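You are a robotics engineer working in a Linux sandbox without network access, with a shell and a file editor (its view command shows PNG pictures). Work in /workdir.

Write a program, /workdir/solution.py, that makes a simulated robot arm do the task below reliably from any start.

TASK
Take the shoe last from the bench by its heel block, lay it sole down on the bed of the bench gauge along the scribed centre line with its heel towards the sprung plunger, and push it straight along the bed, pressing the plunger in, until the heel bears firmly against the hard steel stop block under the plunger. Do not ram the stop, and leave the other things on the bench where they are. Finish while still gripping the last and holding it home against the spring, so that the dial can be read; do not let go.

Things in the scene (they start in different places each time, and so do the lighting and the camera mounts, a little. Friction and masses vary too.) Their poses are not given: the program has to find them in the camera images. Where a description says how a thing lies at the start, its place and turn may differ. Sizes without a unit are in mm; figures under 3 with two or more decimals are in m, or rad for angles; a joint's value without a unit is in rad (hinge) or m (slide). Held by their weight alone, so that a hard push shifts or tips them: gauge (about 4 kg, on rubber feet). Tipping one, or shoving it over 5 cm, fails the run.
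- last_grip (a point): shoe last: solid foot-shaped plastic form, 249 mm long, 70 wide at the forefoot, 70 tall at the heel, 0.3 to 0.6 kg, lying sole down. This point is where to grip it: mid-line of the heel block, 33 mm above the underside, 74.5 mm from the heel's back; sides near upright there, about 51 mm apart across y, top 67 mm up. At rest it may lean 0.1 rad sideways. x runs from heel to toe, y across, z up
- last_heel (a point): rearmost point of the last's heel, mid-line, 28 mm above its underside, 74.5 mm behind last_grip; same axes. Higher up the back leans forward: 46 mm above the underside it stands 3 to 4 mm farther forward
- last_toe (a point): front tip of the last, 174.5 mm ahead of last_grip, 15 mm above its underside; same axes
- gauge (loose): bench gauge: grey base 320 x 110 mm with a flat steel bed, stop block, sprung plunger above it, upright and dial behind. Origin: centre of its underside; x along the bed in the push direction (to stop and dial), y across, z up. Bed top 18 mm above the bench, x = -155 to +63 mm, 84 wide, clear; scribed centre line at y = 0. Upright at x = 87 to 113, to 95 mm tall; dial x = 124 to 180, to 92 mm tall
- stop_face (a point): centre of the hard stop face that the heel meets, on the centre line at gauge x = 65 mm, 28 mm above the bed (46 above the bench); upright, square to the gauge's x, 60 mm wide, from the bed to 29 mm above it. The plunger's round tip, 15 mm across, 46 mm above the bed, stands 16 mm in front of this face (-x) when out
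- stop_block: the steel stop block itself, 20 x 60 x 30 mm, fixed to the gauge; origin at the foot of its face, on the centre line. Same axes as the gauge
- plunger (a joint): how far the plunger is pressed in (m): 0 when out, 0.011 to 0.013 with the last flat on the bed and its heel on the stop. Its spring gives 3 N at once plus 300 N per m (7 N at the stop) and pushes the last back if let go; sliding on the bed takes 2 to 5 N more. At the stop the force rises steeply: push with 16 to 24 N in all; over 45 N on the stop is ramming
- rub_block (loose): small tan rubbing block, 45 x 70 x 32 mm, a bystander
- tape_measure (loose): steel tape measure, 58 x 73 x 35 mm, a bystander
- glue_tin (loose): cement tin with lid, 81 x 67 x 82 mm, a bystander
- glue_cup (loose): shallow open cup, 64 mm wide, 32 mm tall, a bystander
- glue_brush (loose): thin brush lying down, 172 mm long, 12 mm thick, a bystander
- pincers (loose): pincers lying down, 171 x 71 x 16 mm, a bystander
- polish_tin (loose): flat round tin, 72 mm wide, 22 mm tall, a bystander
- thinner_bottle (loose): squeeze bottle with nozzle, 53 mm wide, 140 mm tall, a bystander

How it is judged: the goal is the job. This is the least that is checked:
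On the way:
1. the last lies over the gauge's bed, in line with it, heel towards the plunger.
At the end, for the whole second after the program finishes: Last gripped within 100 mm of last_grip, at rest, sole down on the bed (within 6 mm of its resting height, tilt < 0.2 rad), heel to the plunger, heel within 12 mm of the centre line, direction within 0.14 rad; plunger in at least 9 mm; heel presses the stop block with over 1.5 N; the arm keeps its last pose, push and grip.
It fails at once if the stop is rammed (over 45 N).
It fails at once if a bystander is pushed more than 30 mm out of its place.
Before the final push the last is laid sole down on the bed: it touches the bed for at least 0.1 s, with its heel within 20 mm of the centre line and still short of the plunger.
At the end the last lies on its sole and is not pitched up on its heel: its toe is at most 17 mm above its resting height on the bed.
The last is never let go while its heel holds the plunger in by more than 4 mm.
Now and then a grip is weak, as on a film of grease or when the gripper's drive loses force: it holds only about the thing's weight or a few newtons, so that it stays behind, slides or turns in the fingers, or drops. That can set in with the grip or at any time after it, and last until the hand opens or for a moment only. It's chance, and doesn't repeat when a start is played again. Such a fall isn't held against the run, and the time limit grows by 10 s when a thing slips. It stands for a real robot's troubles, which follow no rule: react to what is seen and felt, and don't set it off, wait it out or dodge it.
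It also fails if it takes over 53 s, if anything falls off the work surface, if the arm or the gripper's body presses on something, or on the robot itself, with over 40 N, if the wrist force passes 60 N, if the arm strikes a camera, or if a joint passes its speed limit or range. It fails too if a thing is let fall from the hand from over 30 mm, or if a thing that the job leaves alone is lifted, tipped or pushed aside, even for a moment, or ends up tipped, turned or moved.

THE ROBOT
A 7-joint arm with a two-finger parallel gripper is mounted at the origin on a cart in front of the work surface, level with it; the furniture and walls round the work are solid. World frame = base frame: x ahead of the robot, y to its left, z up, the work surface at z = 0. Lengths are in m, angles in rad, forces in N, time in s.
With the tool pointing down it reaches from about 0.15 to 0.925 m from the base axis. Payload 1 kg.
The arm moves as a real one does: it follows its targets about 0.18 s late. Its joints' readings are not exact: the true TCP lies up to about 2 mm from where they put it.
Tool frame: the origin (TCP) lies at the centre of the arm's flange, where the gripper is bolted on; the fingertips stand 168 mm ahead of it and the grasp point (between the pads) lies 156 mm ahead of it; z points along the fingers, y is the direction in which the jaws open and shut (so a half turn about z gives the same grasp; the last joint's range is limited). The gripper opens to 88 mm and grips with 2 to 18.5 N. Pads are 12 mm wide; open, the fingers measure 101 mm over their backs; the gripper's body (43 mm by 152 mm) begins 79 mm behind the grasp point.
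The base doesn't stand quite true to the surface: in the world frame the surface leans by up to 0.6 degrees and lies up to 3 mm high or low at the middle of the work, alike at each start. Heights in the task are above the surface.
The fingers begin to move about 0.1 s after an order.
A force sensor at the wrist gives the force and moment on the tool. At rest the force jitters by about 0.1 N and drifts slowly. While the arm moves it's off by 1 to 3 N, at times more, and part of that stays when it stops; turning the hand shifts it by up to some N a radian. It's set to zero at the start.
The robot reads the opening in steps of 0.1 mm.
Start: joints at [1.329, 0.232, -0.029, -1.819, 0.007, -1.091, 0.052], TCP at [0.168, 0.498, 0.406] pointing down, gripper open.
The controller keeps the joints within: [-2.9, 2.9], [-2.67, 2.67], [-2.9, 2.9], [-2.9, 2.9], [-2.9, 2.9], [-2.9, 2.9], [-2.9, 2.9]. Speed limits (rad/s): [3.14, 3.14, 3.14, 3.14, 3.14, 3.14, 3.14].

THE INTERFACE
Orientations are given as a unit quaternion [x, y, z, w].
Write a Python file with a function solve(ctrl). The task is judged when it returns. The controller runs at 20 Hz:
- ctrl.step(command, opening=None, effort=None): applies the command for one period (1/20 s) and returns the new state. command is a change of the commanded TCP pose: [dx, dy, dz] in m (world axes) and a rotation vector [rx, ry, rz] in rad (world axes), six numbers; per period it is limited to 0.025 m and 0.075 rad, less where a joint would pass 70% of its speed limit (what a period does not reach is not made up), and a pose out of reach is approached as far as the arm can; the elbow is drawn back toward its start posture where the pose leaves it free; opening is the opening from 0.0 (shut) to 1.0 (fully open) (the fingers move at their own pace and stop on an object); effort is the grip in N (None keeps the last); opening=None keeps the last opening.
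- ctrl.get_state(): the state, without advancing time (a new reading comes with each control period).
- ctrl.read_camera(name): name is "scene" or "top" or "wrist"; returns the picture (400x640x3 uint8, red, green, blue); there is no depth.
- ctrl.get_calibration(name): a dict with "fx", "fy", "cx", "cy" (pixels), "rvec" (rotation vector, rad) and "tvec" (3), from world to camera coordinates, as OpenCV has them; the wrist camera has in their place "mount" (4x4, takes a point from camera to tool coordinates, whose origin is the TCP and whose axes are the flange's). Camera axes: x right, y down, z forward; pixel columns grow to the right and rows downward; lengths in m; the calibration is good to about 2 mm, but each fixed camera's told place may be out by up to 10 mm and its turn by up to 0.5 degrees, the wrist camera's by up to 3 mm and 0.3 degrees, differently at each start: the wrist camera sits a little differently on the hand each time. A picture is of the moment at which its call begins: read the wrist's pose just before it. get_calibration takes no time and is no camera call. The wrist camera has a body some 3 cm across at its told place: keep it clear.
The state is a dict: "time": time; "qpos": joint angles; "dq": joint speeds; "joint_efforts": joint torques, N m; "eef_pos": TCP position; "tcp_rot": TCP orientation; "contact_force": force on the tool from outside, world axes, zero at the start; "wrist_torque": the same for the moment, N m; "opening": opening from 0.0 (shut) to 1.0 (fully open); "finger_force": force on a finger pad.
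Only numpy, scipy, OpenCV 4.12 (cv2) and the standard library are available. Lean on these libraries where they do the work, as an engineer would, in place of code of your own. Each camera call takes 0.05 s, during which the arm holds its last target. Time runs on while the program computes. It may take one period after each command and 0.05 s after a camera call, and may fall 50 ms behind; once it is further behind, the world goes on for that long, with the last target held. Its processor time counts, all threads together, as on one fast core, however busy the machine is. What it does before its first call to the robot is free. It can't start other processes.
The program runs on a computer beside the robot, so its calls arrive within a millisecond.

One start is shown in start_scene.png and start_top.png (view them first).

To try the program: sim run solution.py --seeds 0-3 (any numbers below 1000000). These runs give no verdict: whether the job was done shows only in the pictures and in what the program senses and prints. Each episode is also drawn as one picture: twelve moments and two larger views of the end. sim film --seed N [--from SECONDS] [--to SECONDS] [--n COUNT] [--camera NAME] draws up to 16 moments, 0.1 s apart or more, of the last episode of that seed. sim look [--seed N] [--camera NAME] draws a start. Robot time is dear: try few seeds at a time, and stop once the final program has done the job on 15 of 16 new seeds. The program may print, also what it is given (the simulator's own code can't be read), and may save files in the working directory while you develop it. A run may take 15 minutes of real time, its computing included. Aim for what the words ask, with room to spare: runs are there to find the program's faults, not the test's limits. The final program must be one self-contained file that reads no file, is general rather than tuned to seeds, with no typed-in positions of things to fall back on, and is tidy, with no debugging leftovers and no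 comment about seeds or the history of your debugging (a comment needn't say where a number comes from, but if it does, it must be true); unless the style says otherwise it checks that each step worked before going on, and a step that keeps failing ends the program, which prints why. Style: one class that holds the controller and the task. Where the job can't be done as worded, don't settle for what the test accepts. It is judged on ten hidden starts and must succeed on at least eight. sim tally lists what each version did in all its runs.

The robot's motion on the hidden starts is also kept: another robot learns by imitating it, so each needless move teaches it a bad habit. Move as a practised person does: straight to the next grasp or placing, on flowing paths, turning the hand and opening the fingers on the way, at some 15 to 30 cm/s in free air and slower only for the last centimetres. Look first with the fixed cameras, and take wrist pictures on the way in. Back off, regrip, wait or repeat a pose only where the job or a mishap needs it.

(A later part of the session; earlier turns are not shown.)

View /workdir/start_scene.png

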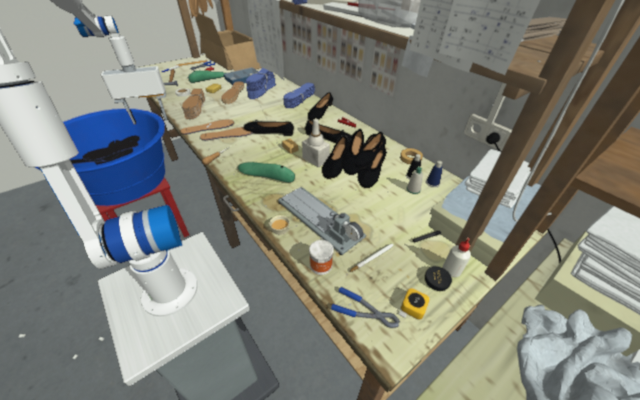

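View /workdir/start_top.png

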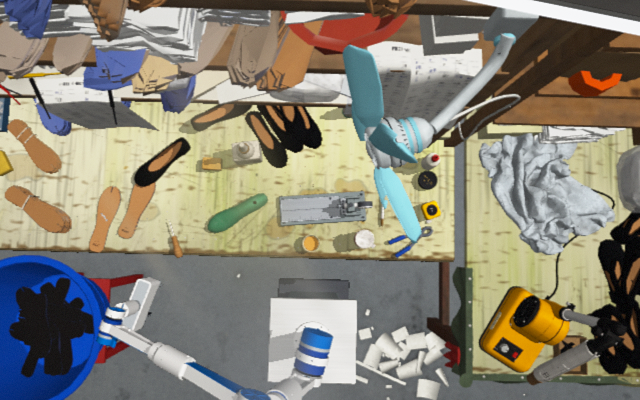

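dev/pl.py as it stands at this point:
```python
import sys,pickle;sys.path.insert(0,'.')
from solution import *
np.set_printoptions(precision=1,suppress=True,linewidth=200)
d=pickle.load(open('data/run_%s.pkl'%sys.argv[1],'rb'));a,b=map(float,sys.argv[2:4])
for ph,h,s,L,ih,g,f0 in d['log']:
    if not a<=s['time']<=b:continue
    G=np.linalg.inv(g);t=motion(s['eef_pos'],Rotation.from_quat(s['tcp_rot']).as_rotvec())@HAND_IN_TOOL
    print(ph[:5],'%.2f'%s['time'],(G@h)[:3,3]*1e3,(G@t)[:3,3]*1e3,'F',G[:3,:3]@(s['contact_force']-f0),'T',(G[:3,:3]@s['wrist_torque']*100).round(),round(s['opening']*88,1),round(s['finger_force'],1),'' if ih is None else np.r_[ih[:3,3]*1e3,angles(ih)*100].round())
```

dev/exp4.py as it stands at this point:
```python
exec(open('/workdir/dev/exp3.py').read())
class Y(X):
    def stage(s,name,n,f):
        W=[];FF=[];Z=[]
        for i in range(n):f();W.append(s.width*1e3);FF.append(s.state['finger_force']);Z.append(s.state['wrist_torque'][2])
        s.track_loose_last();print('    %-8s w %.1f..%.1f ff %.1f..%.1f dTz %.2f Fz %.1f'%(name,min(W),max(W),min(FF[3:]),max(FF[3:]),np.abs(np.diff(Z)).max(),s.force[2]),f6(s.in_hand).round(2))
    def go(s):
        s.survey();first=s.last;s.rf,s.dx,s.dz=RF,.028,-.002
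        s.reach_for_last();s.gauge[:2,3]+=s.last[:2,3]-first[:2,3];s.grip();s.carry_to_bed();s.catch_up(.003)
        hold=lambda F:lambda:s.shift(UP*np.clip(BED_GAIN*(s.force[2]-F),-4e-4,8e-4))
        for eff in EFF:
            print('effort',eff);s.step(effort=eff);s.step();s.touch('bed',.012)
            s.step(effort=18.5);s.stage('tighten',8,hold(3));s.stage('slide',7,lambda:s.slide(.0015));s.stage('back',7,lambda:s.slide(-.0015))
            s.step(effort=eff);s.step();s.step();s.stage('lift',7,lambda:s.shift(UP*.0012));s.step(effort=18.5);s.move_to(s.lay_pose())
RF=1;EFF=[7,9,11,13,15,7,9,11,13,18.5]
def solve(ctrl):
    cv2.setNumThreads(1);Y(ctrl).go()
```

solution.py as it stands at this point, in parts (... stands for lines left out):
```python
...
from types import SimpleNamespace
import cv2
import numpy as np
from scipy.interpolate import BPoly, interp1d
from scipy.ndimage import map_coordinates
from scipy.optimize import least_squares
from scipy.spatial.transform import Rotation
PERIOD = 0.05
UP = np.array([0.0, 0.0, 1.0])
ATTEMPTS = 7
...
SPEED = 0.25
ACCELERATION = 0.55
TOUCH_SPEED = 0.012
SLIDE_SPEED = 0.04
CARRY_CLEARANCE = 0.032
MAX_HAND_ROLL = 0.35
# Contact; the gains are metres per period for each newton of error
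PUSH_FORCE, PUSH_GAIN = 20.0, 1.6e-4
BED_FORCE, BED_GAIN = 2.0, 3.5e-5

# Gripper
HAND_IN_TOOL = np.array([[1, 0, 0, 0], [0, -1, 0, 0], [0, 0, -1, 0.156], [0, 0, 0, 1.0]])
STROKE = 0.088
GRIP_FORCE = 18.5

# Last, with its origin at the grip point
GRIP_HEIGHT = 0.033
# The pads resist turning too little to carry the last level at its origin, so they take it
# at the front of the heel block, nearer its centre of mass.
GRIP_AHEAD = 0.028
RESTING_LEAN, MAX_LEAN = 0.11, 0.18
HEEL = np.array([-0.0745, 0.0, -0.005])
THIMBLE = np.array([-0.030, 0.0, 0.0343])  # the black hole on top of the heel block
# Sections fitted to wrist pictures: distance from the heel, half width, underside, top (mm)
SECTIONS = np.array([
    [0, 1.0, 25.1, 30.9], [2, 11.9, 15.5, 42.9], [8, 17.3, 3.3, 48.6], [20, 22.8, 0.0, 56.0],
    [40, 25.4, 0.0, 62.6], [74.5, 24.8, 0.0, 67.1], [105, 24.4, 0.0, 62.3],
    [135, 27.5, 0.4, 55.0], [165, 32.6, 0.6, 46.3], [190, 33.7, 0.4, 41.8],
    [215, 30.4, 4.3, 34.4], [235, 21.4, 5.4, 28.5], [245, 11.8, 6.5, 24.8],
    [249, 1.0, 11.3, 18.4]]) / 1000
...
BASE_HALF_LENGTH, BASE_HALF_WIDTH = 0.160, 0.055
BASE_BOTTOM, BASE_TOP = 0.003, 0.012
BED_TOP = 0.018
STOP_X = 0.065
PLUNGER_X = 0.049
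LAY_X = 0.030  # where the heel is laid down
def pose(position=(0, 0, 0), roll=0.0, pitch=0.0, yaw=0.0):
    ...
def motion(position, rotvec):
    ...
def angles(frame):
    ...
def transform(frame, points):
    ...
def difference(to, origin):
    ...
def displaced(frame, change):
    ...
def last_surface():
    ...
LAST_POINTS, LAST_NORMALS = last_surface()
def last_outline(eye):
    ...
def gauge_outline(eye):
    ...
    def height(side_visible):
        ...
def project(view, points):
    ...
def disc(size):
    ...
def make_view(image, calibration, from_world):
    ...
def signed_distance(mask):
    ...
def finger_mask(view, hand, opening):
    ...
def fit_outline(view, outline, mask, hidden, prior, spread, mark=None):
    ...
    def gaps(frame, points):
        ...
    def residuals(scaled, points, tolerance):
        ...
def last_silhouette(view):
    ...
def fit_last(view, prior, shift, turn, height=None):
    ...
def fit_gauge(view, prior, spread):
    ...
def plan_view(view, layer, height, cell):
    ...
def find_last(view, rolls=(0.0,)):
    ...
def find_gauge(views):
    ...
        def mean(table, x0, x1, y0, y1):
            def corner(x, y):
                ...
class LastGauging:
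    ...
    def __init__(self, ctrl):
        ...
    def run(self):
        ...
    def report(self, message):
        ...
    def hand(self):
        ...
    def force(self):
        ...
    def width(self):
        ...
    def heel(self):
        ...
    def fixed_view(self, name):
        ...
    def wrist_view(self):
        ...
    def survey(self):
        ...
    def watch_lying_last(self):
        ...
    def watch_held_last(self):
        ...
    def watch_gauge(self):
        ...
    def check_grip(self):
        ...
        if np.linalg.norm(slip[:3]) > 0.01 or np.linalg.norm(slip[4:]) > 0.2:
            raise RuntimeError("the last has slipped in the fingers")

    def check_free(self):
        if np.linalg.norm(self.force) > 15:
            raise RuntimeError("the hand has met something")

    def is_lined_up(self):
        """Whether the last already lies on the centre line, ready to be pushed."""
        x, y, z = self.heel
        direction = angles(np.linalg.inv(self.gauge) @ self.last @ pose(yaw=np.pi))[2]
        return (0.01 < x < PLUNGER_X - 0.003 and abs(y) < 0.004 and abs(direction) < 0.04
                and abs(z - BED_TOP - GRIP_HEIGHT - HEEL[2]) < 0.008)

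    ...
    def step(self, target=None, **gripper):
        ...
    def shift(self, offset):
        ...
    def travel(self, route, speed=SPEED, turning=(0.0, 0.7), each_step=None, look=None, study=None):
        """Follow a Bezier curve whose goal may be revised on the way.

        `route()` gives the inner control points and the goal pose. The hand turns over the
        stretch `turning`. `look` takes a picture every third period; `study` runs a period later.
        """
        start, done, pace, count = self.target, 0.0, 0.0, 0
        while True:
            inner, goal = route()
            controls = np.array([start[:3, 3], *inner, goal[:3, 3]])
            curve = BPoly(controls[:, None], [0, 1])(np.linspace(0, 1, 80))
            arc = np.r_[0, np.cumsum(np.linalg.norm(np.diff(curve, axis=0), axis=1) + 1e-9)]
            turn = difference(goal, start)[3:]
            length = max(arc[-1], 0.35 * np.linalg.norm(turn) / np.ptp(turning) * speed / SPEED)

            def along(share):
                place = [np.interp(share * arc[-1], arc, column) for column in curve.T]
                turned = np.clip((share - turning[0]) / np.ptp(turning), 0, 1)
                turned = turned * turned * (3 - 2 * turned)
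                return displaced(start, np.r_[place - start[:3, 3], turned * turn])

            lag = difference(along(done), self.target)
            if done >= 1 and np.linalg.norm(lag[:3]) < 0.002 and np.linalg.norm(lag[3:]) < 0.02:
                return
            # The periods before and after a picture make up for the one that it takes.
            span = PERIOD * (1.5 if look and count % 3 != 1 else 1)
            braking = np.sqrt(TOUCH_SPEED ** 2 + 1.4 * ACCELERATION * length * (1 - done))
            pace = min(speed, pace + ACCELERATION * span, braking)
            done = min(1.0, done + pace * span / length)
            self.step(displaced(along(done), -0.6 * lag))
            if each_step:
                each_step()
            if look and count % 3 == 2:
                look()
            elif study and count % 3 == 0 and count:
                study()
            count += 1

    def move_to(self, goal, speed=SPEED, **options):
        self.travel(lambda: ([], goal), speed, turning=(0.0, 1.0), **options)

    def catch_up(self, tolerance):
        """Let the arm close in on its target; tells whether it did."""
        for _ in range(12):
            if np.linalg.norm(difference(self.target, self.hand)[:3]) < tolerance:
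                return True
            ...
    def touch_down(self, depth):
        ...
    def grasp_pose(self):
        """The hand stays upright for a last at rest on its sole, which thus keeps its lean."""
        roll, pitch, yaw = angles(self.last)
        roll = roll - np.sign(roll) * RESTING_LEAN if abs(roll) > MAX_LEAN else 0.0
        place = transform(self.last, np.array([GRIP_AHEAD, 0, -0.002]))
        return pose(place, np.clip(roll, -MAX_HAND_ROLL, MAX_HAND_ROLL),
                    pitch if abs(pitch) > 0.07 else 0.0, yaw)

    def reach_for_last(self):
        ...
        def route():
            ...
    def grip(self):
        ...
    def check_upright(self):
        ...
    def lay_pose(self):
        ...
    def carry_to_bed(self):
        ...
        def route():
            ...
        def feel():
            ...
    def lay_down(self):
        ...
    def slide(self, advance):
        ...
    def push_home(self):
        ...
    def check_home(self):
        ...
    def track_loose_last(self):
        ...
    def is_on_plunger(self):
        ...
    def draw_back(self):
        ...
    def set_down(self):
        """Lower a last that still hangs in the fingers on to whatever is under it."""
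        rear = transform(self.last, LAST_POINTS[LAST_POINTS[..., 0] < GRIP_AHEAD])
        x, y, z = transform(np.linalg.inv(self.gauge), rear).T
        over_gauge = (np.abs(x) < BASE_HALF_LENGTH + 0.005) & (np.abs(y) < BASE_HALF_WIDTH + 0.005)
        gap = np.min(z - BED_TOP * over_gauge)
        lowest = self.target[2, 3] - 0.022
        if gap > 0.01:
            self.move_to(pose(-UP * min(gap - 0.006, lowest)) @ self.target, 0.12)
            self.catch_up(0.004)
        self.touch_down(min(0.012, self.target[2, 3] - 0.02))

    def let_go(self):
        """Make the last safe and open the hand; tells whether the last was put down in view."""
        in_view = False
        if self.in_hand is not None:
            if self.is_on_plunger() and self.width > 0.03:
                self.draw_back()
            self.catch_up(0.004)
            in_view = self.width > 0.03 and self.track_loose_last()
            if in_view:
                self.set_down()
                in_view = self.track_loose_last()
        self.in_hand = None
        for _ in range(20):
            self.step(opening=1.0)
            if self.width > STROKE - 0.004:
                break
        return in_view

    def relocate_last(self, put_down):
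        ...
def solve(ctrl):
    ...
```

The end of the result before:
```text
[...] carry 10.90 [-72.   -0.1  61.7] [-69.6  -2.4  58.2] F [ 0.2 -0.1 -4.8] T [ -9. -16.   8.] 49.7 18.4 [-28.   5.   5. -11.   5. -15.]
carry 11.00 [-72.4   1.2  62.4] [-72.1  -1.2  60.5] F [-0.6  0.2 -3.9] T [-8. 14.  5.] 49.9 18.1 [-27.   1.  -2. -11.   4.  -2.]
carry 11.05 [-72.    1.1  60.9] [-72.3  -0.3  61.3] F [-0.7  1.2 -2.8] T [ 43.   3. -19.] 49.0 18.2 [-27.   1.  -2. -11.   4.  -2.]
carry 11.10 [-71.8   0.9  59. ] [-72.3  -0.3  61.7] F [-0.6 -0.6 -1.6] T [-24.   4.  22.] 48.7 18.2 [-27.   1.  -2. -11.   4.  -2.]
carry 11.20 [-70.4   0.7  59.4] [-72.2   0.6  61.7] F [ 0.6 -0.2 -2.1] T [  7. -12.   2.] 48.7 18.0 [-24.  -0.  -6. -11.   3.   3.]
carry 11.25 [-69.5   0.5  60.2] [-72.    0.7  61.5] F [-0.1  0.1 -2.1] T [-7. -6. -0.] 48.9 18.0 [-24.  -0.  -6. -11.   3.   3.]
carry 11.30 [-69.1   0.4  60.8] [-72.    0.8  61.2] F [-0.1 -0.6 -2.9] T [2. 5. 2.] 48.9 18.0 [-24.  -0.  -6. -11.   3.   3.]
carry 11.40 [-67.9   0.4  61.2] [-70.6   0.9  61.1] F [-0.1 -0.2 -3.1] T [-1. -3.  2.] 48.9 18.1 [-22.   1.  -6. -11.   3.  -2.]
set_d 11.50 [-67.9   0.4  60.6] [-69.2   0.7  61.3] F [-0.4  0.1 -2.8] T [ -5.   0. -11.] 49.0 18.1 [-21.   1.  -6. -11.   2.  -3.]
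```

```bash
cd /workdir; sed -i 's/RF,.028,-.002/RF,.028,-.011/; s/^RF=1;EFF=.*/RF=1;EFF=[18.5]*3/' dev/exp4.py; sim run dev/exp4.py --seeds 3; sed -i 's/^RF=1/RF=0/' dev/exp4.py;  sim run dev/exp4.py --seeds 1,3
```

```text
seed 3: ran (15.63 s, 0.08 s of it while the program computed)
  peaks (forces smoothed over 0.04 s; joint_speed as a share of its limit): {'wrist_N': 12.35, 'joint_speed': 0.32}
  printed:
    effort 18.5
        bed v 0.012 w 50.9 max 50.9 end 50.9 d [ 0.58 -0.18  0.92 -0.    0.01  0.  ] Fmax 8.9 ih [-26.84  -1.71  15.65   0.     0.06   0.01]
        tighten  w 50.9..50.9 ff 18.5..18.5 dTz 0.01 Fz 4.3 [-27.16  -1.67  15.32  -0.     0.06   0.01]
        slide    w 50.9..50.9 ff 18.5..18.5 dTz 0.02 Fz 5.0 [-26.89  -1.79  15.96  -0.     0.07   0.01]
        back     w 50.9..50.9 ff 18.5..18.5 dTz 0.01 Fz 2.1 [-26.93  -1.41  15.    -0.     0.06   0.01]
        lift     w 50.9..50.9 ff 18.5..18.5 dTz 0.01 Fz -5.6 [-27.47  -1.29  14.25  -0.     0.05   0.01]
    effort 18.5
        bed v 0.012 w 50.9 max 50.9 end 50.9 d [ 0.6  -0.26  1.12 -0.    0.    0.  ] Fmax 11.7 ih [-26.53  -1.81  16.3   -0.     0.07   0.01]
        tighten  w 50.9..50.9 ff 18.5..18.5 dTz 0.02 Fz 4.5 [-25.97  -1.64  15.75  -0.     0.07   0.01]
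        slide    w 50.9..50.9 ff 18.5..18.5 dTz 0.02 Fz 4.6 [-26.04  -1.51  15.59  -0.     0.07   0.01]
        back     w 50.9..50.9 ff 18.5..18.5 dTz 0.03 Fz 3.0 [-25.54  -1.88  17.2    0.     0.08   0.01]
        lift     w 50.9..50.9 ff 18.5..18.5 dTz 0.02 Fz -5.9 [-25.39  -1.56  16.85   0.     0.09   0.01]
    effort 18.5
        bed v 0.012 w 50.9 max 50.9 end 50.9 d [-0.1  -0.06 -0.44  0.   -0.    0.  ] Fmax 9.9 ih [-25.8   -1.7   15.69   0.     0.06   0.01]
        tighten  w 50.9..50.9 ff 18.5..18.5 dTz 0.02 Fz 4.2 [-25.88  -1.6   15.69   0.     0.06   0.01]
        slide    w 50.9..50.9 ff 18.5..18.5 dTz 0.01 Fz 5.4 [-25.83  -1.6   16.05   0.     0.07   0.01]
        back     w 50.9..50.9 ff 18.5..18.5 dTz 0.02 Fz 4.8 [-26.15  -1.61  15.92   0.     0.07   0.01]
        lift     w 50.9..50.9 ff 18.5..18.5 dTz 0.02 Fz -5.6 [-25.65  -1.77  17.1    0.     0.09   0.01]
seed 3 drawn, picture: /workdir/pics/film_22_3.png
1 run
seed 1: ran (15.64 s, 0.09 s of it while the program computed)
  peaks (forces smoothed over 0.04 s; joint_speed as a share of its limit): {'wrist_N': 10.05, 'joint_speed': 0.32}
  printed:
    effort 18.5
        bed v 0.012 w 50.5 max 50.5 end 50.5 d [-0.17 -0.05 -1.5  -0.   -0.02  0.  ] Fmax 9.0 ih [-29.33   2.03  12.11  -0.12   0.02   0.  ]
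        tighten  w 50.5..50.5 ff 18.5..18.5 dTz 0.01 Fz 4.2 [-29.19   2.12  12.62  -0.12   0.03  -0.  ]
        slide    w 50.5..50.5 ff 18.4..18.4 dTz 0.02 Fz 4.7 [-29.38   2.03  12.02  -0.12   0.02  -0.  ]
        back     w 50.5..50.5 ff 18.4..18.5 dTz 0.03 Fz 3.7 [-29.19   2.05  12.35  -0.12   0.02  -0.  ]
        lift     w 50.5..50.5 ff 18.5..18.5 dTz 0.01 Fz -5.8 [-28.85   2.15  13.56  -0.12   0.05  -0.  ]
    effort 18.5
        bed v 0.012 w 50.5 max 50.5 end 50.5 d [ 0.83  0.01  1.13  0.   -0.    0.  ] Fmax 9.0 ih [-26.98   2.34  16.17  -0.12   0.06  -0.  ]
        tighten  w 50.5..50.5 ff 18.5..18.5 dTz 0.01 Fz 5.1 [-27.61   2.33  15.44  -0.12   0.05  -0.  ]
        slide    w 50.5..50.5 ff 18.4..18.5 dTz 0.02 Fz 1.6 [-27.79   2.27  14.99  -0.12   0.05  -0.  ]
        back     w 50.5..50.5 ff 18.4..18.5 dTz 0.02 Fz 3.9 [-29.26   2.08  12.53  -0.12   0.03  -0.  ]
        lift     w 50.5..50.5 ff 18.5..18.5 dTz 0.01 Fz -5.9 [-28.12   2.17  13.82  -0.12   0.05  -0.  ]
    effort 18.5
        bed v 0.012 w 50.5 max 50.5 end 50.5 d [-0.47  0.01 -0.25  0.   -0.02  0.  ] Fmax 9.4 ih [-28.65   2.19  13.47  -0.12   0.03  -0.  ]
        tighten  w 50.5..50.5 ff 18.5..18.5 dTz 0.01 Fz 5.8 [-28.3    2.26  14.22  -0.12   0.04  -0.  ]
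        slide    w 50.5..50.5 ff 18.4..18.5 dTz 0.01 Fz -0.2 [-29.39   2.01  11.98  -0.12   0.02  -0.  ]
        back     w 50.5..50.5 ff 18.4..18.5 dTz 0.03 Fz 2.3 [-29.48   1.97  11.68  -0.12   0.01   0.  ]
        lift     w 50.5..50.5 ff 18.5..18.5 dTz 0.02 Fz -5.8 [-28.82   2.12  13.32  -0.12   0.04  -0.  ]
seed 3: ran (15.39 s, 0.09 s of it while the program computed)
  peaks (forces smoothed over 0.04 s; joint_speed as a share of its limit): {'wrist_N': 12.18, 'joint_speed': 0.37}
  printed:
    effort 18.5
        bed v 0.012 w 50.5 max 50.5 end 50.5 d [ 0.97 -0.01  0.16  0.    0.   -0.  ] Fmax 7.8 ih [-27.32  -0.35  12.97  -0.12   0.03   0.01]
        tighten  w 50.5..50.5 ff 18.5..18.5 dTz 0.01 Fz 5.0 [-27.25  -0.34  12.89  -0.12   0.03   0.01]
        slide    w 50.5..50.5 ff 18.5..18.5 dTz 0.02 Fz 4.9 [-27.39  -0.28  12.17  -0.12   0.03   0.  ]
        back     w 50.5..50.5 ff 18.5..18.5 dTz 0.02 Fz 2.1 [-27.77  -0.3   12.02  -0.12   0.02   0.01]
        lift     w 50.5..50.5 ff 18.5..18.5 dTz 0.02 Fz -5.6 [-27.01  -0.25  13.73  -0.12   0.06   0.  ]
    effort 18.5
        bed v 0.012 w 50.5 max 50.5 end 50.5 d [-0.9  -0.07 -0.64 -0.   -0.03  0.  ] Fmax 11.3 ih [-27.91  -0.41  12.93  -0.12   0.03   0.01]
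        tighten  w 50.5..50.5 ff 18.5..18.5 dTz 0.02 Fz 4.5 [-27.13  -0.35  13.05  -0.12   0.03   0.01]
        slide    w 50.5..50.5 ff 18.5..18.5 dTz 0.01 Fz 3.9 [-27.29  -0.32  12.17  -0.12   0.03   0.01]
        back     w 50.5..50.5 ff 18.5..18.5 dTz 0.01 Fz 3.0 [-27.55  -0.33  12.03  -0.12   0.03   0.01]
        lift     w 50.5..50.5 ff 18.5..18.5 dTz 0.02 Fz -5.9 [-27.39  -0.3   13.81  -0.12   0.06   0.  ]
    effort 18.5
        bed v 0.012 w 50.5 max 50.5 end 50.5 d [-0.57  0.06 -1.61  0.   -0.03 -0.  ] Fmax 10.0 ih [-27.53  -0.31  12.5   -0.12   0.03   0.01]
        tighten  w 50.5..50.5 ff 18.5..18.5 dTz 0.01 Fz 5.4 [-27.32  -0.33  12.89  -0.12   0.03   0.  ]
        slide    w 50.5..50.5 ff 18.5..18.5 dTz 0.01 Fz 2.6 [-27.52  -0.4   12.63  -0.12   0.03   0.01]
        back     w 50.5..50.5 ff 18.5..18.5 dTz 0.02 Fz 3.1 [-27.84  -0.37  12.14  -0.12   0.03   0.01]
        lift     w 50.5..50.5 ff 18.5..18.5 dTz 0.01 Fz -5.0 [-27.44  -0.32  13.69  -0.12   0.05   0.  ]
seed 1 drawn, picture: /workdir/pics/film_24_1.png
seed 3 drawn, picture: /workdir/pics/film_24_3.png
2 run
```

```bash
cd /workdir; python3 - <<'E'
s=open('solution.py').read()
s=s.replace('''# The pads resist turning too little to carry the last level at its origin, so they take it
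# at the front of the heel block, nearer its centre of mass.
GRIP_AHEAD = 0.028
''','''# The pads resist turning too little to carry the last level at its origin, so they take it at
# the front of the heel block, nearer its centre of mass, and deep, clear of the fingertips.
GRASP_POINT = np.array([0.028, 0.0, -0.011])
''')
s=s.replace('''        place = transform(self.last, np.array([GRIP_AHEAD, 0, -0.002]))
        return pose(place, np.clip(roll, -MAX_HAND_ROLL, MAX_HAND_ROLL),
                    pitch if abs(pitch) > 0.07 else 0.0, yaw)
''','''        place = transform(self.last, GRASP_POINT * [1, 1, 0])
        grasp = pose(place, np.clip(roll, -MAX_HAND_ROLL, MAX_HAND_ROLL),
                     pitch if abs(pitch) > 0.07 else 0.0, yaw) @ pose(GRASP_POINT * UP)
        return grasp @ pose(UP * max(0.0, -self.room_below_fingers(grasp)))
''')
s=s.replace("LAST_POINTS[..., 0] < GRIP_AHEAD","LAST_POINTS[..., 0] < GRASP_POINT[0]")
a=s.index("        x, y, z = transform(np.linalg.inv(self.gauge), rear).T");b=s.index("    def let_go")
s=s[:a]+'''        gap = min(self.room_below(rear), self.room_below_fingers(self.target))
        if gap > 0.01:
            self.move_to(pose(-UP * (gap - 0.006)) @ self.target, 0.12)
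            self.catch_up(0.004)
        self.touch_down(min(0.012, self.room_below_fingers(self.target)))

'''+s[b:]
s=s.replace('''    def is_lined_up(self):''','''    def room_below(self, points):
        """How far points may be lowered before one meets the bench or the gauge."""
        x, y, z = transform(np.linalg.inv(self.gauge), points).T
        over_gauge = (np.abs(x) < BASE_HALF_LENGTH + 0.005) & (np.abs(y) < BASE_HALF_WIDTH + 0.005)
        return np.min(z - BED_TOP * over_gauge)

    def room_below_fingers(self, hand):
        return self.room_below(transform(hand, FINGERTIPS)) - 0.005

    def is_lined_up(self):''')
s=s.replace("GRIP_FORCE = 18.5\n","GRIP_FORCE = 18.5\nFINGERTIPS = np.array([[0, y, -0.012] for y in (-0.05, -0.025, 0.025, 0.05)])  # open and gripping\n")
s=s.replace('''        in_view = False
        if self.in_hand is not None:
            if self.is_on_plunger() and self.width > 0.03:
                self.draw_back()
''','''        in_view = False
        if self.in_hand is not None:
            if self.is_on_plunger() and self.width > 0.03:
                self.draw_back()
''')
s=s.replace('''            if each_step:
                each_step()
            if look and count % 3 == 2:
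                look()
            elif study and count % 3 == 0 and count:
                study()
            count += 1
''','''            try:
                if each_step:
                    each_step()
                if look and count % 3 == 2:
                    look()
                elif study and count % 3 == 0 and count:
                    study()
            except RuntimeError:
                self.brake()
                raise
            count += 1

    def brake(self):
        """Take back most of the lead that the target has over the arm."""
        self.step(displaced(self.target, 0.6 * difference(self.hand, self.target)))
''')
open('solution.py','w').write(s)
E
rm data/run_*; sim run dev/wrap.py --seeds 0,4,5,6;  python3 dev/pl.py 66744 5 9 | cut -c1-150
```

```text
seed 0: ran (9.6 s, 0.15 s of it while the program computed)
  peaks (forces smoothed over 0.04 s; joint_speed as a share of its limit): {'wrist_N': 20.29, 'joint_speed': 0.4}
  printed:
      log 66744
       2.70 reach_for_last heel [-302.5  -49.5   33. ] rpy [-0.124  0.008  0.327] ih None F [ 0.1 -2.2 -0.5] w 88.1
       3.10 grip           heel [-306.9  -42.8   34.9] rpy [-0.124  0.02   0.331] ih [-28.97  -1.12  11.7   -0.12   0.02   0.  ] F [-0.5  0.2  2.3] w 50.5
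       5.20 carry_to_bed   heel [17.8 -5.3 73.6] rpy [-0.124  0.059 -0.019] ih [-27.56  -0.84  13.58  -0.12   0.06  -0.  ] F [ 0.8  1.2 -5.4] w 50.5
       5.65 lay_down       heel [30.4 -0.4 50.9] rpy [-0.124  0.017 -0.006] ih [-28.55  -1.11  11.78  -0.12   0.02   0.  ] F [-0.2 -2.   2.8] w 50.5
    8.2 s: home: pushing with 19.7 N, heel 1.2 mm off the centre line
       8.25 push_home      heel [65.1 -1.2 52.3] rpy [-0.114  0.025  0.001] ih [-27.92  -0.97  13.37  -0.12   0.04  -0.  ] F [-19.7  -3.    3.4] w 50.5
seed 4: ran (9.27 s, 0.17 s of it while the program computed)
  peaks (forces smoothed over 0.04 s; joint_speed as a share of its limit): {'wrist_N': 20.86, 'joint_speed': 0.32}
  printed:
      log 45449
       2.77 reach_for_last heel [-171.  -105.    28.9] rpy [-0.117  0.008 -0.361] ih None F [-0.3 -0.1  0.1] w 88.1
       3.17 grip           heel [-173.8 -112.4   30.4] rpy [-0.117  0.017 -0.357] ih [-28.05  -0.19  11.85  -0.12   0.02   0.  ] F [ 0.4 -0.7  3. ] w 50.5
       4.72 carry_to_bed   heel [11.5 -4.8 75.9] rpy [-0.12   0.031 -0.007] ih [-29.23  -0.32  12.26  -0.12   0.03   0.  ] F [ 1.1  0.9 -3.9] w 50.5
       5.52 lay_down       heel [30.1  0.7 47.8] rpy [-0.118  0.016 -0.003] ih [-29.35  -0.03  12.2   -0.12   0.02   0.  ] F [ 0.4 -2.   5.2] w 50.5
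    7.9 s: home: pushing with 20.0 N, heel 0.8 mm off the centre line
       7.92 push_home      heel [64.9 -0.8 47.2] rpy [-0.113  0.014  0.004] ih [-28.35   0.03  12.51  -0.12   0.03  -0.  ] F [-20.   -3.6   2.7] w 50.5
seed 5: ran (10.53 s, 0.08 s of it while the program computed)
  peaks (forces smoothed over 0.04 s; joint_speed as a share of its limit): {'wrist_N': 20.59, 'joint_speed': 0.31}
  printed:
      log 20962
       2.53 reach_for_last heel [-335.2  -73.7   31. ] rpy [-0.119  0.014 -0.287] ih None F [ 0.4 -0.5  0.2] w 88.1
       2.93 grip           heel [-334.6  -72.5   32.4] rpy [-0.119  0.021 -0.282] ih [-28.44  -0.95  11.76  -0.12   0.02   0.01] F [-0.2 -0.1  2.3] w 50.6
       5.13 carry_to_bed   heel [24.5 -0.5 65.9] rpy [-0.12   0.042 -0.003] ih [-28.37  -0.9   13.21  -0.12   0.04   0.01] F [ 0.6  0.4 -2.9] w 50.6
       5.83 lay_down       heel [30.4  2.2 49.4] rpy [-0.12   0.023  0.004] ih [-28.9   -1.02  12.13  -0.12   0.02   0.01] F [-1.1 -2.   4.2] w 50.6
    9.2 s: home: pushing with 19.7 N, heel 0.1 mm off the centre line
       9.18 push_home      heel [64.  -0.1 46.9] rpy [-0.107  0.009  0.008] ih [-29.1   -0.61  11.58  -0.12   0.03  -0.  ] F [-19.7  -2.2   3.3] w 50.6
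seed 6: ran (9.77 s, 0.17 s of it while the program computed)
  peaks (forces smoothed over 0.04 s; joint_speed as a share of its limit): {'wrist_N': 19.95, 'joint_speed': 0.24}
  printed:
      log 16469
       2.73 reach_for_last heel [-289.3  -94.3   34.5] rpy [-0.119  0.012 -0.304] ih None F [-0.2 -0.1 -0.2] w 88.1
       3.12 grip           heel [-290.2  -93.    37.6] rpy [-0.119  0.029 -0.296] ih [-28.12  -1.31  12.62  -0.12   0.03   0.01] F [-0.1 -0.9  3.5] w 50.5
       5.12 carry_to_bed   heel [26.7 -1.  66.5] rpy [-0.121  0.054 -0.008] ih [-28.09  -1.32  13.41  -0.12   0.05   0.01] F [ 0.8  0.4 -5.3] w 50.5
       5.42 lay_down       heel [29.8  1.2 53.3] rpy [-0.12   0.026  0.001] ih [-28.41  -1.16  11.98  -0.12   0.03   0.01] F [-0.6 -1.4  1.8] w 50.5
    8.4 s: home: pushing with 19.7 N, heel 0.3 mm off the centre line
       8.38 push_home      heel [63.3 -0.3 53.6] rpy [-0.112  0.027  0.006] ih [-27.9   -0.86  12.99  -0.12   0.05  -0.  ] F [-19.7  -2.3   3. ] w 50.5
seed 0 drawn, picture: /workdir/pics/film_28_0.png
seed 4 drawn, picture: /workdir/pics/film_28_4.png
seed 5 drawn, picture: /workdir/pics/film_28_5.png
seed 6 drawn, picture: /workdir/pics/film_28_6.png
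4 run
carry 5.00 [-77.4  -1.4  55. ] [-99.5  -6.3  65.5] F [ 0.9  1.9 -4.7] T [  1. -15.  -1.] 50.5 18.5 [-28.  -1.  13. -12.   5.  -0.]
carry 5.05 [-74.3  -1.   50.9] [-91.5  -5.   63.4] F [ 0.3  1.1 -4.7] T [ -4. -10.   0.] 50.5 18.5 [-28.  -1.  13. -12.   5.  -0.]
carry 5.10 [-72.7  -0.9  45.2] [-84.9  -3.7  60.6] F [ 0.1  0.2 -5.1] T [ -4. -11.   0.] 50.5 18.5 [-28.  -1.  13. -12.   5.  -0.]
carry 5.20 [-72.4  -0.9  42.8] [-76.7  -1.5  53.3] F [ 0.7  1.2 -5.4] T [ -2. -11.  -2.] 50.5 18.5 [-28.  -1.  14. -12.   6.  -0.]
lay_d 5.25 [-71.9  -2.2  42.8] [-74.4  -2.   50.1] F [ 0.8  1.3 -4.7] T [ -2. -10.  -1.] 50.5 18.5 [-28.  -1.  14. -12.   6.  -0.]
lay_d 5.30 [-71.9  -2.2  42.8] [-73.5  -1.7  47.5] F [-0.2  1.6 -5.3] T [-1. -6.  1.] 50.5 18.5 [-28.  -1.  14. -12.   6.  -0.]
lay_d 5.35 [-71.9  -2.2  42.8] [-73.2  -1.8  45.8] F [-0.5  1.1 -4.7] T [-4. -5. -1.] 50.5 18.5 [-28.  -1.  14. -12.   6.  -0.]
lay_d 5.40 [-71.9  -2.2  42.2] [-73.   -1.8  44.7] F [-0.1 -0.1 -5. ] T [-2. -4.  1.] 50.5 18.5 [-28.  -1.  14. -12.   6.  -0.]
lay_d 5.45 [-71.9  -2.2  41.6] [-73.   -1.8  44.1] F [ 0.3 -0.1 -4.2] T [-3. -4. -0.] 50.5 18.5 [-28.  -1.  14. -12.   6.  -0.]
lay_d 5.50 [-71.9  -2.2  41. ] [-72.9  -1.6  43.7] F [ 0.4 -0.2 -4.1] T [-4. -3. -1.] 50.5 18.5 [-28.  -1.  14. -12.   6.  -0.]
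lay_d 5.55 [-71.9  -2.2  40.4] [-72.9  -1.5  43.3] F [ 0.2 -0.  -3.6] T [-4. -3. -0.] 50.5 18.5 [-28.  -1.  14. -12.   6.  -0.]
lay_d 5.60 [-71.9  -2.2  39.8] [-72.7  -1.5  42.9] F [ 0.1 -0.8 -0.2] T [-16.   2.   1.] 50.5 18.5 [-28.  -1.  14. -12.   6.  -0.]
lay_d 5.65 [-71.9  -2.2  40.9] [-72.7  -1.4  42.8] F [-0.2 -2.   2.8] T [-36.   4.   2.] 50.5 18.5 [-28.  -1.  14. -12.   6.  -0.]
push_ 5.75 [-71.4  -2.2  40.9] [-72.6  -0.9  42.7] F [-0.2 -2.3  6.2] T [-48.   9.   1.] 50.5 18.5 [-29.  -1.  12. -12.   2.   0.]
push_ 5.80 [-70.4  -2.2  41.1] [-72.5  -0.9  42.6] F [-0.7 -2.9  7.9] T [-60.  15.   1.] 50.5 18.5 [-29.  -1.  12. -12.   2.   0.]
push_ 5.85 [-68.9  -2.3  41.3] [-72.5  -0.8  42.6] F [-1.2 -2.7  9.2] T [-56.  24.   0.] 50.5 18.5 [-29.  -1.  12. -12.   2.   0.]
push_ 5.90 [-66.9  -2.4  41.5] [-72.3  -0.6  42.6] F [-1.5 -2.3  8.2] T [-46.  32.   2.] 50.5 18.5 [-29.  -1.  12. -12.   2.   0.]
push_ 6.00 [-64.9  -2.5  41.8] [-71.3   0.   42.7] F [-2.4 -0.6  5.5] T [-19.  41.   1.] 50.5 18.5 [-29.  -1.  12. -12.   2.   0.]
push_ 6.05 [-62.9  -2.6  41.9] [-70.6   0.2  42.7] F [-2.3 -0.4  4.4] T [-7. 41.  0.] 50.5 18.5 [-29.  -1.  12. -12.   2.   0.]
push_ 6.10 [-60.9  -2.8  42. ] [-69.3   0.3  42.7] F [-2.7 -0.   4.1] T [-3. 41.  1.] 50.5 18.5 [-29.  -1.  12. -12.   2.   0.]
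push_ 6.15 [-58.9  -2.9  42. ] [-67.5   0.1  42.7] F [-2.2  0.3  4. ] T [ 6. 37.  1.] 50.5 18.5 [-29.  -1.  12. -12.   2.   0.]
push_ 6.25 [-56.9  -3.   42.1] [-63.1  -0.8  42.7] F [-1.6  0.   3.9] T [ 5. 34.  2.] 50.5 18.5 [-29.  -1.  12. -12.   1.   0.]
push_ 6.30 [-54.9  -3.   42.2] [-61.2  -1.3  42.6] F [-1.6  0.   4. ] T [ 6. 35.  2.] 50.5 18.5 [-29.  -1.  12. -12.   1.   0.]
push_ 6.35 [-52.9  -2.9  42.2] [-59.6  -1.6  42.6] F [-2.   0.2  4.3] T [ 4. 37.  1.] 50.5 18.5 [-29.  -1.  12. -12.   1.   0.]
push_ 6.40 [-50.9  -2.8  42.3] [-57.9  -1.9  42.6] F [-2.   0.2  3.7] T [ 4. 36. -0.] 50.5 18.5 [-29.  -1.  12. -12.   1.   0.]
push_ 6.50 [-48.9  -2.7  42.4] [-54.2  -2.4  42.6] F [-1.7 -0.3  3.6] T [ 2. 35.  1.] 50.5 18.5 [-29.  -1.  13. -12.   2.   1.]
push_ 6.55 [-46.9  -2.6  42.4] [-52.7  -2.5  42.6] F [-1.6 -0.3  3.5] T [-0. 36.  2.] 50.5 18.5 [-29.  -1.  13. -12.   2.   1.]
push_ 6.60 [-44.9  -2.4  42.5] [-51.1  -2.6  42.6] F [-1.8 -0.1  3.5] T [-1. 36.  0.] 50.5 18.5 [-29.  -1.  13. -12.   2.   1.]
push_ 6.65 [-42.9  -2.3  42.5] [-49.7  -2.7  42.6] F [-4.   0.1  3.8] T [-3. 79.  1.] 50.5 18.4 [-29.  -1.  13. -12.   2.   1.]
push_ 6.75 [-40.9  -2.1  42.6] [-49.   -2.7  42.5] F [-5.9 -0.7  5. ] T [-11. 103.  -8.] 50.5 18.5 [-28.  -1.  12. -12.   2.   1.]
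push_ 6.80 [-38.9  -2.   42.7] [-48.1  -2.7  42.5] F [-6.1 -1.1  4.9] T [-14. 108.  -8.] 50.5 18.5 [-28.  -1.  12. -12.   2.   1.]
push_ 6.85 [-36.9  -1.9  42.8] [-47.   -2.7  42.5] F [-6.5 -0.6  5.3] T [-15. 114.  -8.] 50.5 18.5 [-28.  -1.  12. -12.   2.   1.]
push_ 6.90 [-34.9  -1.7  42.9] [-45.7  -2.8  42.5] F [-6.9 -1.2  6. ] T [-16. 122.  -8.] 50.5 18.5 [-28.  -1.  12. -12.   2.   1.]
push_ 7.00 [-32.9  -1.6  43.1] [-43.   -2.8  42.5] F [-7.6 -1.1  5.4] T [-16. 133.  -9.] 50.5 18.5 [-28.  -1.  12. -12.   2.   0.]
push_ 7.05 [-30.9  -1.4  43.2] [-42.   -2.9  42.5] F [-7.7 -1.   5.6] T [-16. 141.  -9.] 50.5 18.5 [-28.  -1.  12. -12.   2.   0.]
push_ 7.10 [-28.9  -1.3  43.3] [-41.   -2.9  42.5] F [-8.6 -1.1  5.9] T [-16. 148. -11.] 50.5 18.5 [-28.  -1.  12. -12.   2.   0.]
push_ 7.15 [-27.1  -1.1  43.4] [-39.7  -3.   42.4] F [-9.  -1.1  5.8] T [-20. 153. -12.] 50.5 18.5 [-28.  -1.  12. -12.   2.   0.]
push_ 7.25 [-25.3  -1.   43.6] [-38.   -3.   42.4] F [-12.   -1.8   5.9] T [-31. 209. -15.] 50.5 18.5 [-27.  -2.  14. -12.   4.   1.]
push_ 7.30 [-24.1  -0.9  43.7] [-38.   -3.   42.4] F [-12.7  -2.1   6.3] T [-35. 221. -21.] 50.5 18.5 [-27.  -2.  14. -12.   4.   1.]
push_ 7.35 [-22.9  -0.8  43.9] [-37.9  -3.   42.4] F [-13.9  -2.3   6.7] T [-41. 243. -25.] 50.5 18.5 [-27.  -2.  14. -12.   4.   1.]
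push_ 7.40 [-21.9  -0.7  44. ] [-37.9  -3.   42.4] F [-15.   -2.7   6.8] T [-44. 263. -30.] 50.5 18.5 [-27.  -2.  14. -12.   4.   1.]
push_ 7.50 [-21.1  -0.7  44.2] [-37.8  -2.9  42.5] F [-16.5  -2.9   6.7] T [-46. 292. -38.] 50.5 18.6 [-27.  -1.  14. -12.   4.   0.]
push_ 7.55 [-20.6  -0.6  44.4] [-37.8  -2.9  42.4] F [-17.3  -2.9   6.5] T [-48. 304. -41.] 50.5 18.6 [-27.  -1.  14. -12.   4.   0.]
push_ 7.60 [-20.1  -0.6  44.5] [-37.7  -3.   42.4] F [-17.8  -2.9   6.2] T [-48. 311. -42.] 50.5 18.6 [-27.  -1.  14. -12.   4.   0.]
push_ 7.65 [-19.8  -0.5  44.7] [-37.7  -3.   42.5] F [-18.2  -2.9   5.8] T [-46. 320. -44.] 50.5 18.6 [-27.  -1.  14. -12.   4.   0.]
push_ 7.75 [-19.5  -0.4  44.8] [-37.7  -3.   42.5] F [-19.  -3.   5.] T [-46. 331. -48.] 50.5 18.6 [-27.  -1.  13. -12.   4.  -0.]
push_ 7.80 [-19.3  -0.4  44.9] [-37.7  -3.   42.5] F [-19.3  -2.8   4.8] T [-46. 335. -49.] 50.5 18.6 [-27.  -1.  13. -12.   4.  -0.]
push_ 7.85 [-19.2  -0.3  45. ] [-37.6  -3.   42.5] F [-19.3  -2.9   4.6] T [-44. 339. -50.] 50.5 18.7 [-27.  -1.  13. -12.   4.  -0.]
push_ 7.90 [-19.1  -0.2  45.1] [-37.6  -3.1  42.5] F [-19.6  -2.9   4.4] T [-46. 340. -54.] 50.5 18.7 [-27.  -1.  13. -12.   4.  -0.]
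push_ 8.00 [-19.1  -0.1  45.2] [-37.6  -3.   42.5] F [-19.7  -3.    3.9] T [-45. 344. -55.] 50.5 18.7 [-28.  -1.  13. -12.   4.  -0.]
push_ 8.05 [-19.   -0.   45.2] [-37.6  -3.1  42.5] F [-19.9  -2.9   3.7] T [-47. 346. -53.] 50.5 18.7 [-28.  -1.  13. -12.   4.  -0.]
push_ 8.10 [-19.    0.1  45.3] [-37.6  -3.1  42.4] F [-19.9  -2.9   3.7] T [-45. 347. -53.] 50.5 18.7 [-28.  -1.  13. -12.   4.  -0.]
push_ 8.15 [-19.    0.1  45.4] [-37.6  -3.1  42.5] F [-19.9  -3.    3.5] T [-45. 345. -55.] 50.5 18.7 [-28.  -1.  13. -12.   4.  -0.]
push_ 8.25 [-18.9   0.2  45.4] [-37.6  -3.1  42.5] F [-19.7  -3.    3.4] T [-47. 345. -55.] 50.5 18.7 [-28.  -1.  13. -12.   4.  -0.]
```

View /workdir/pics/film_28_4.png

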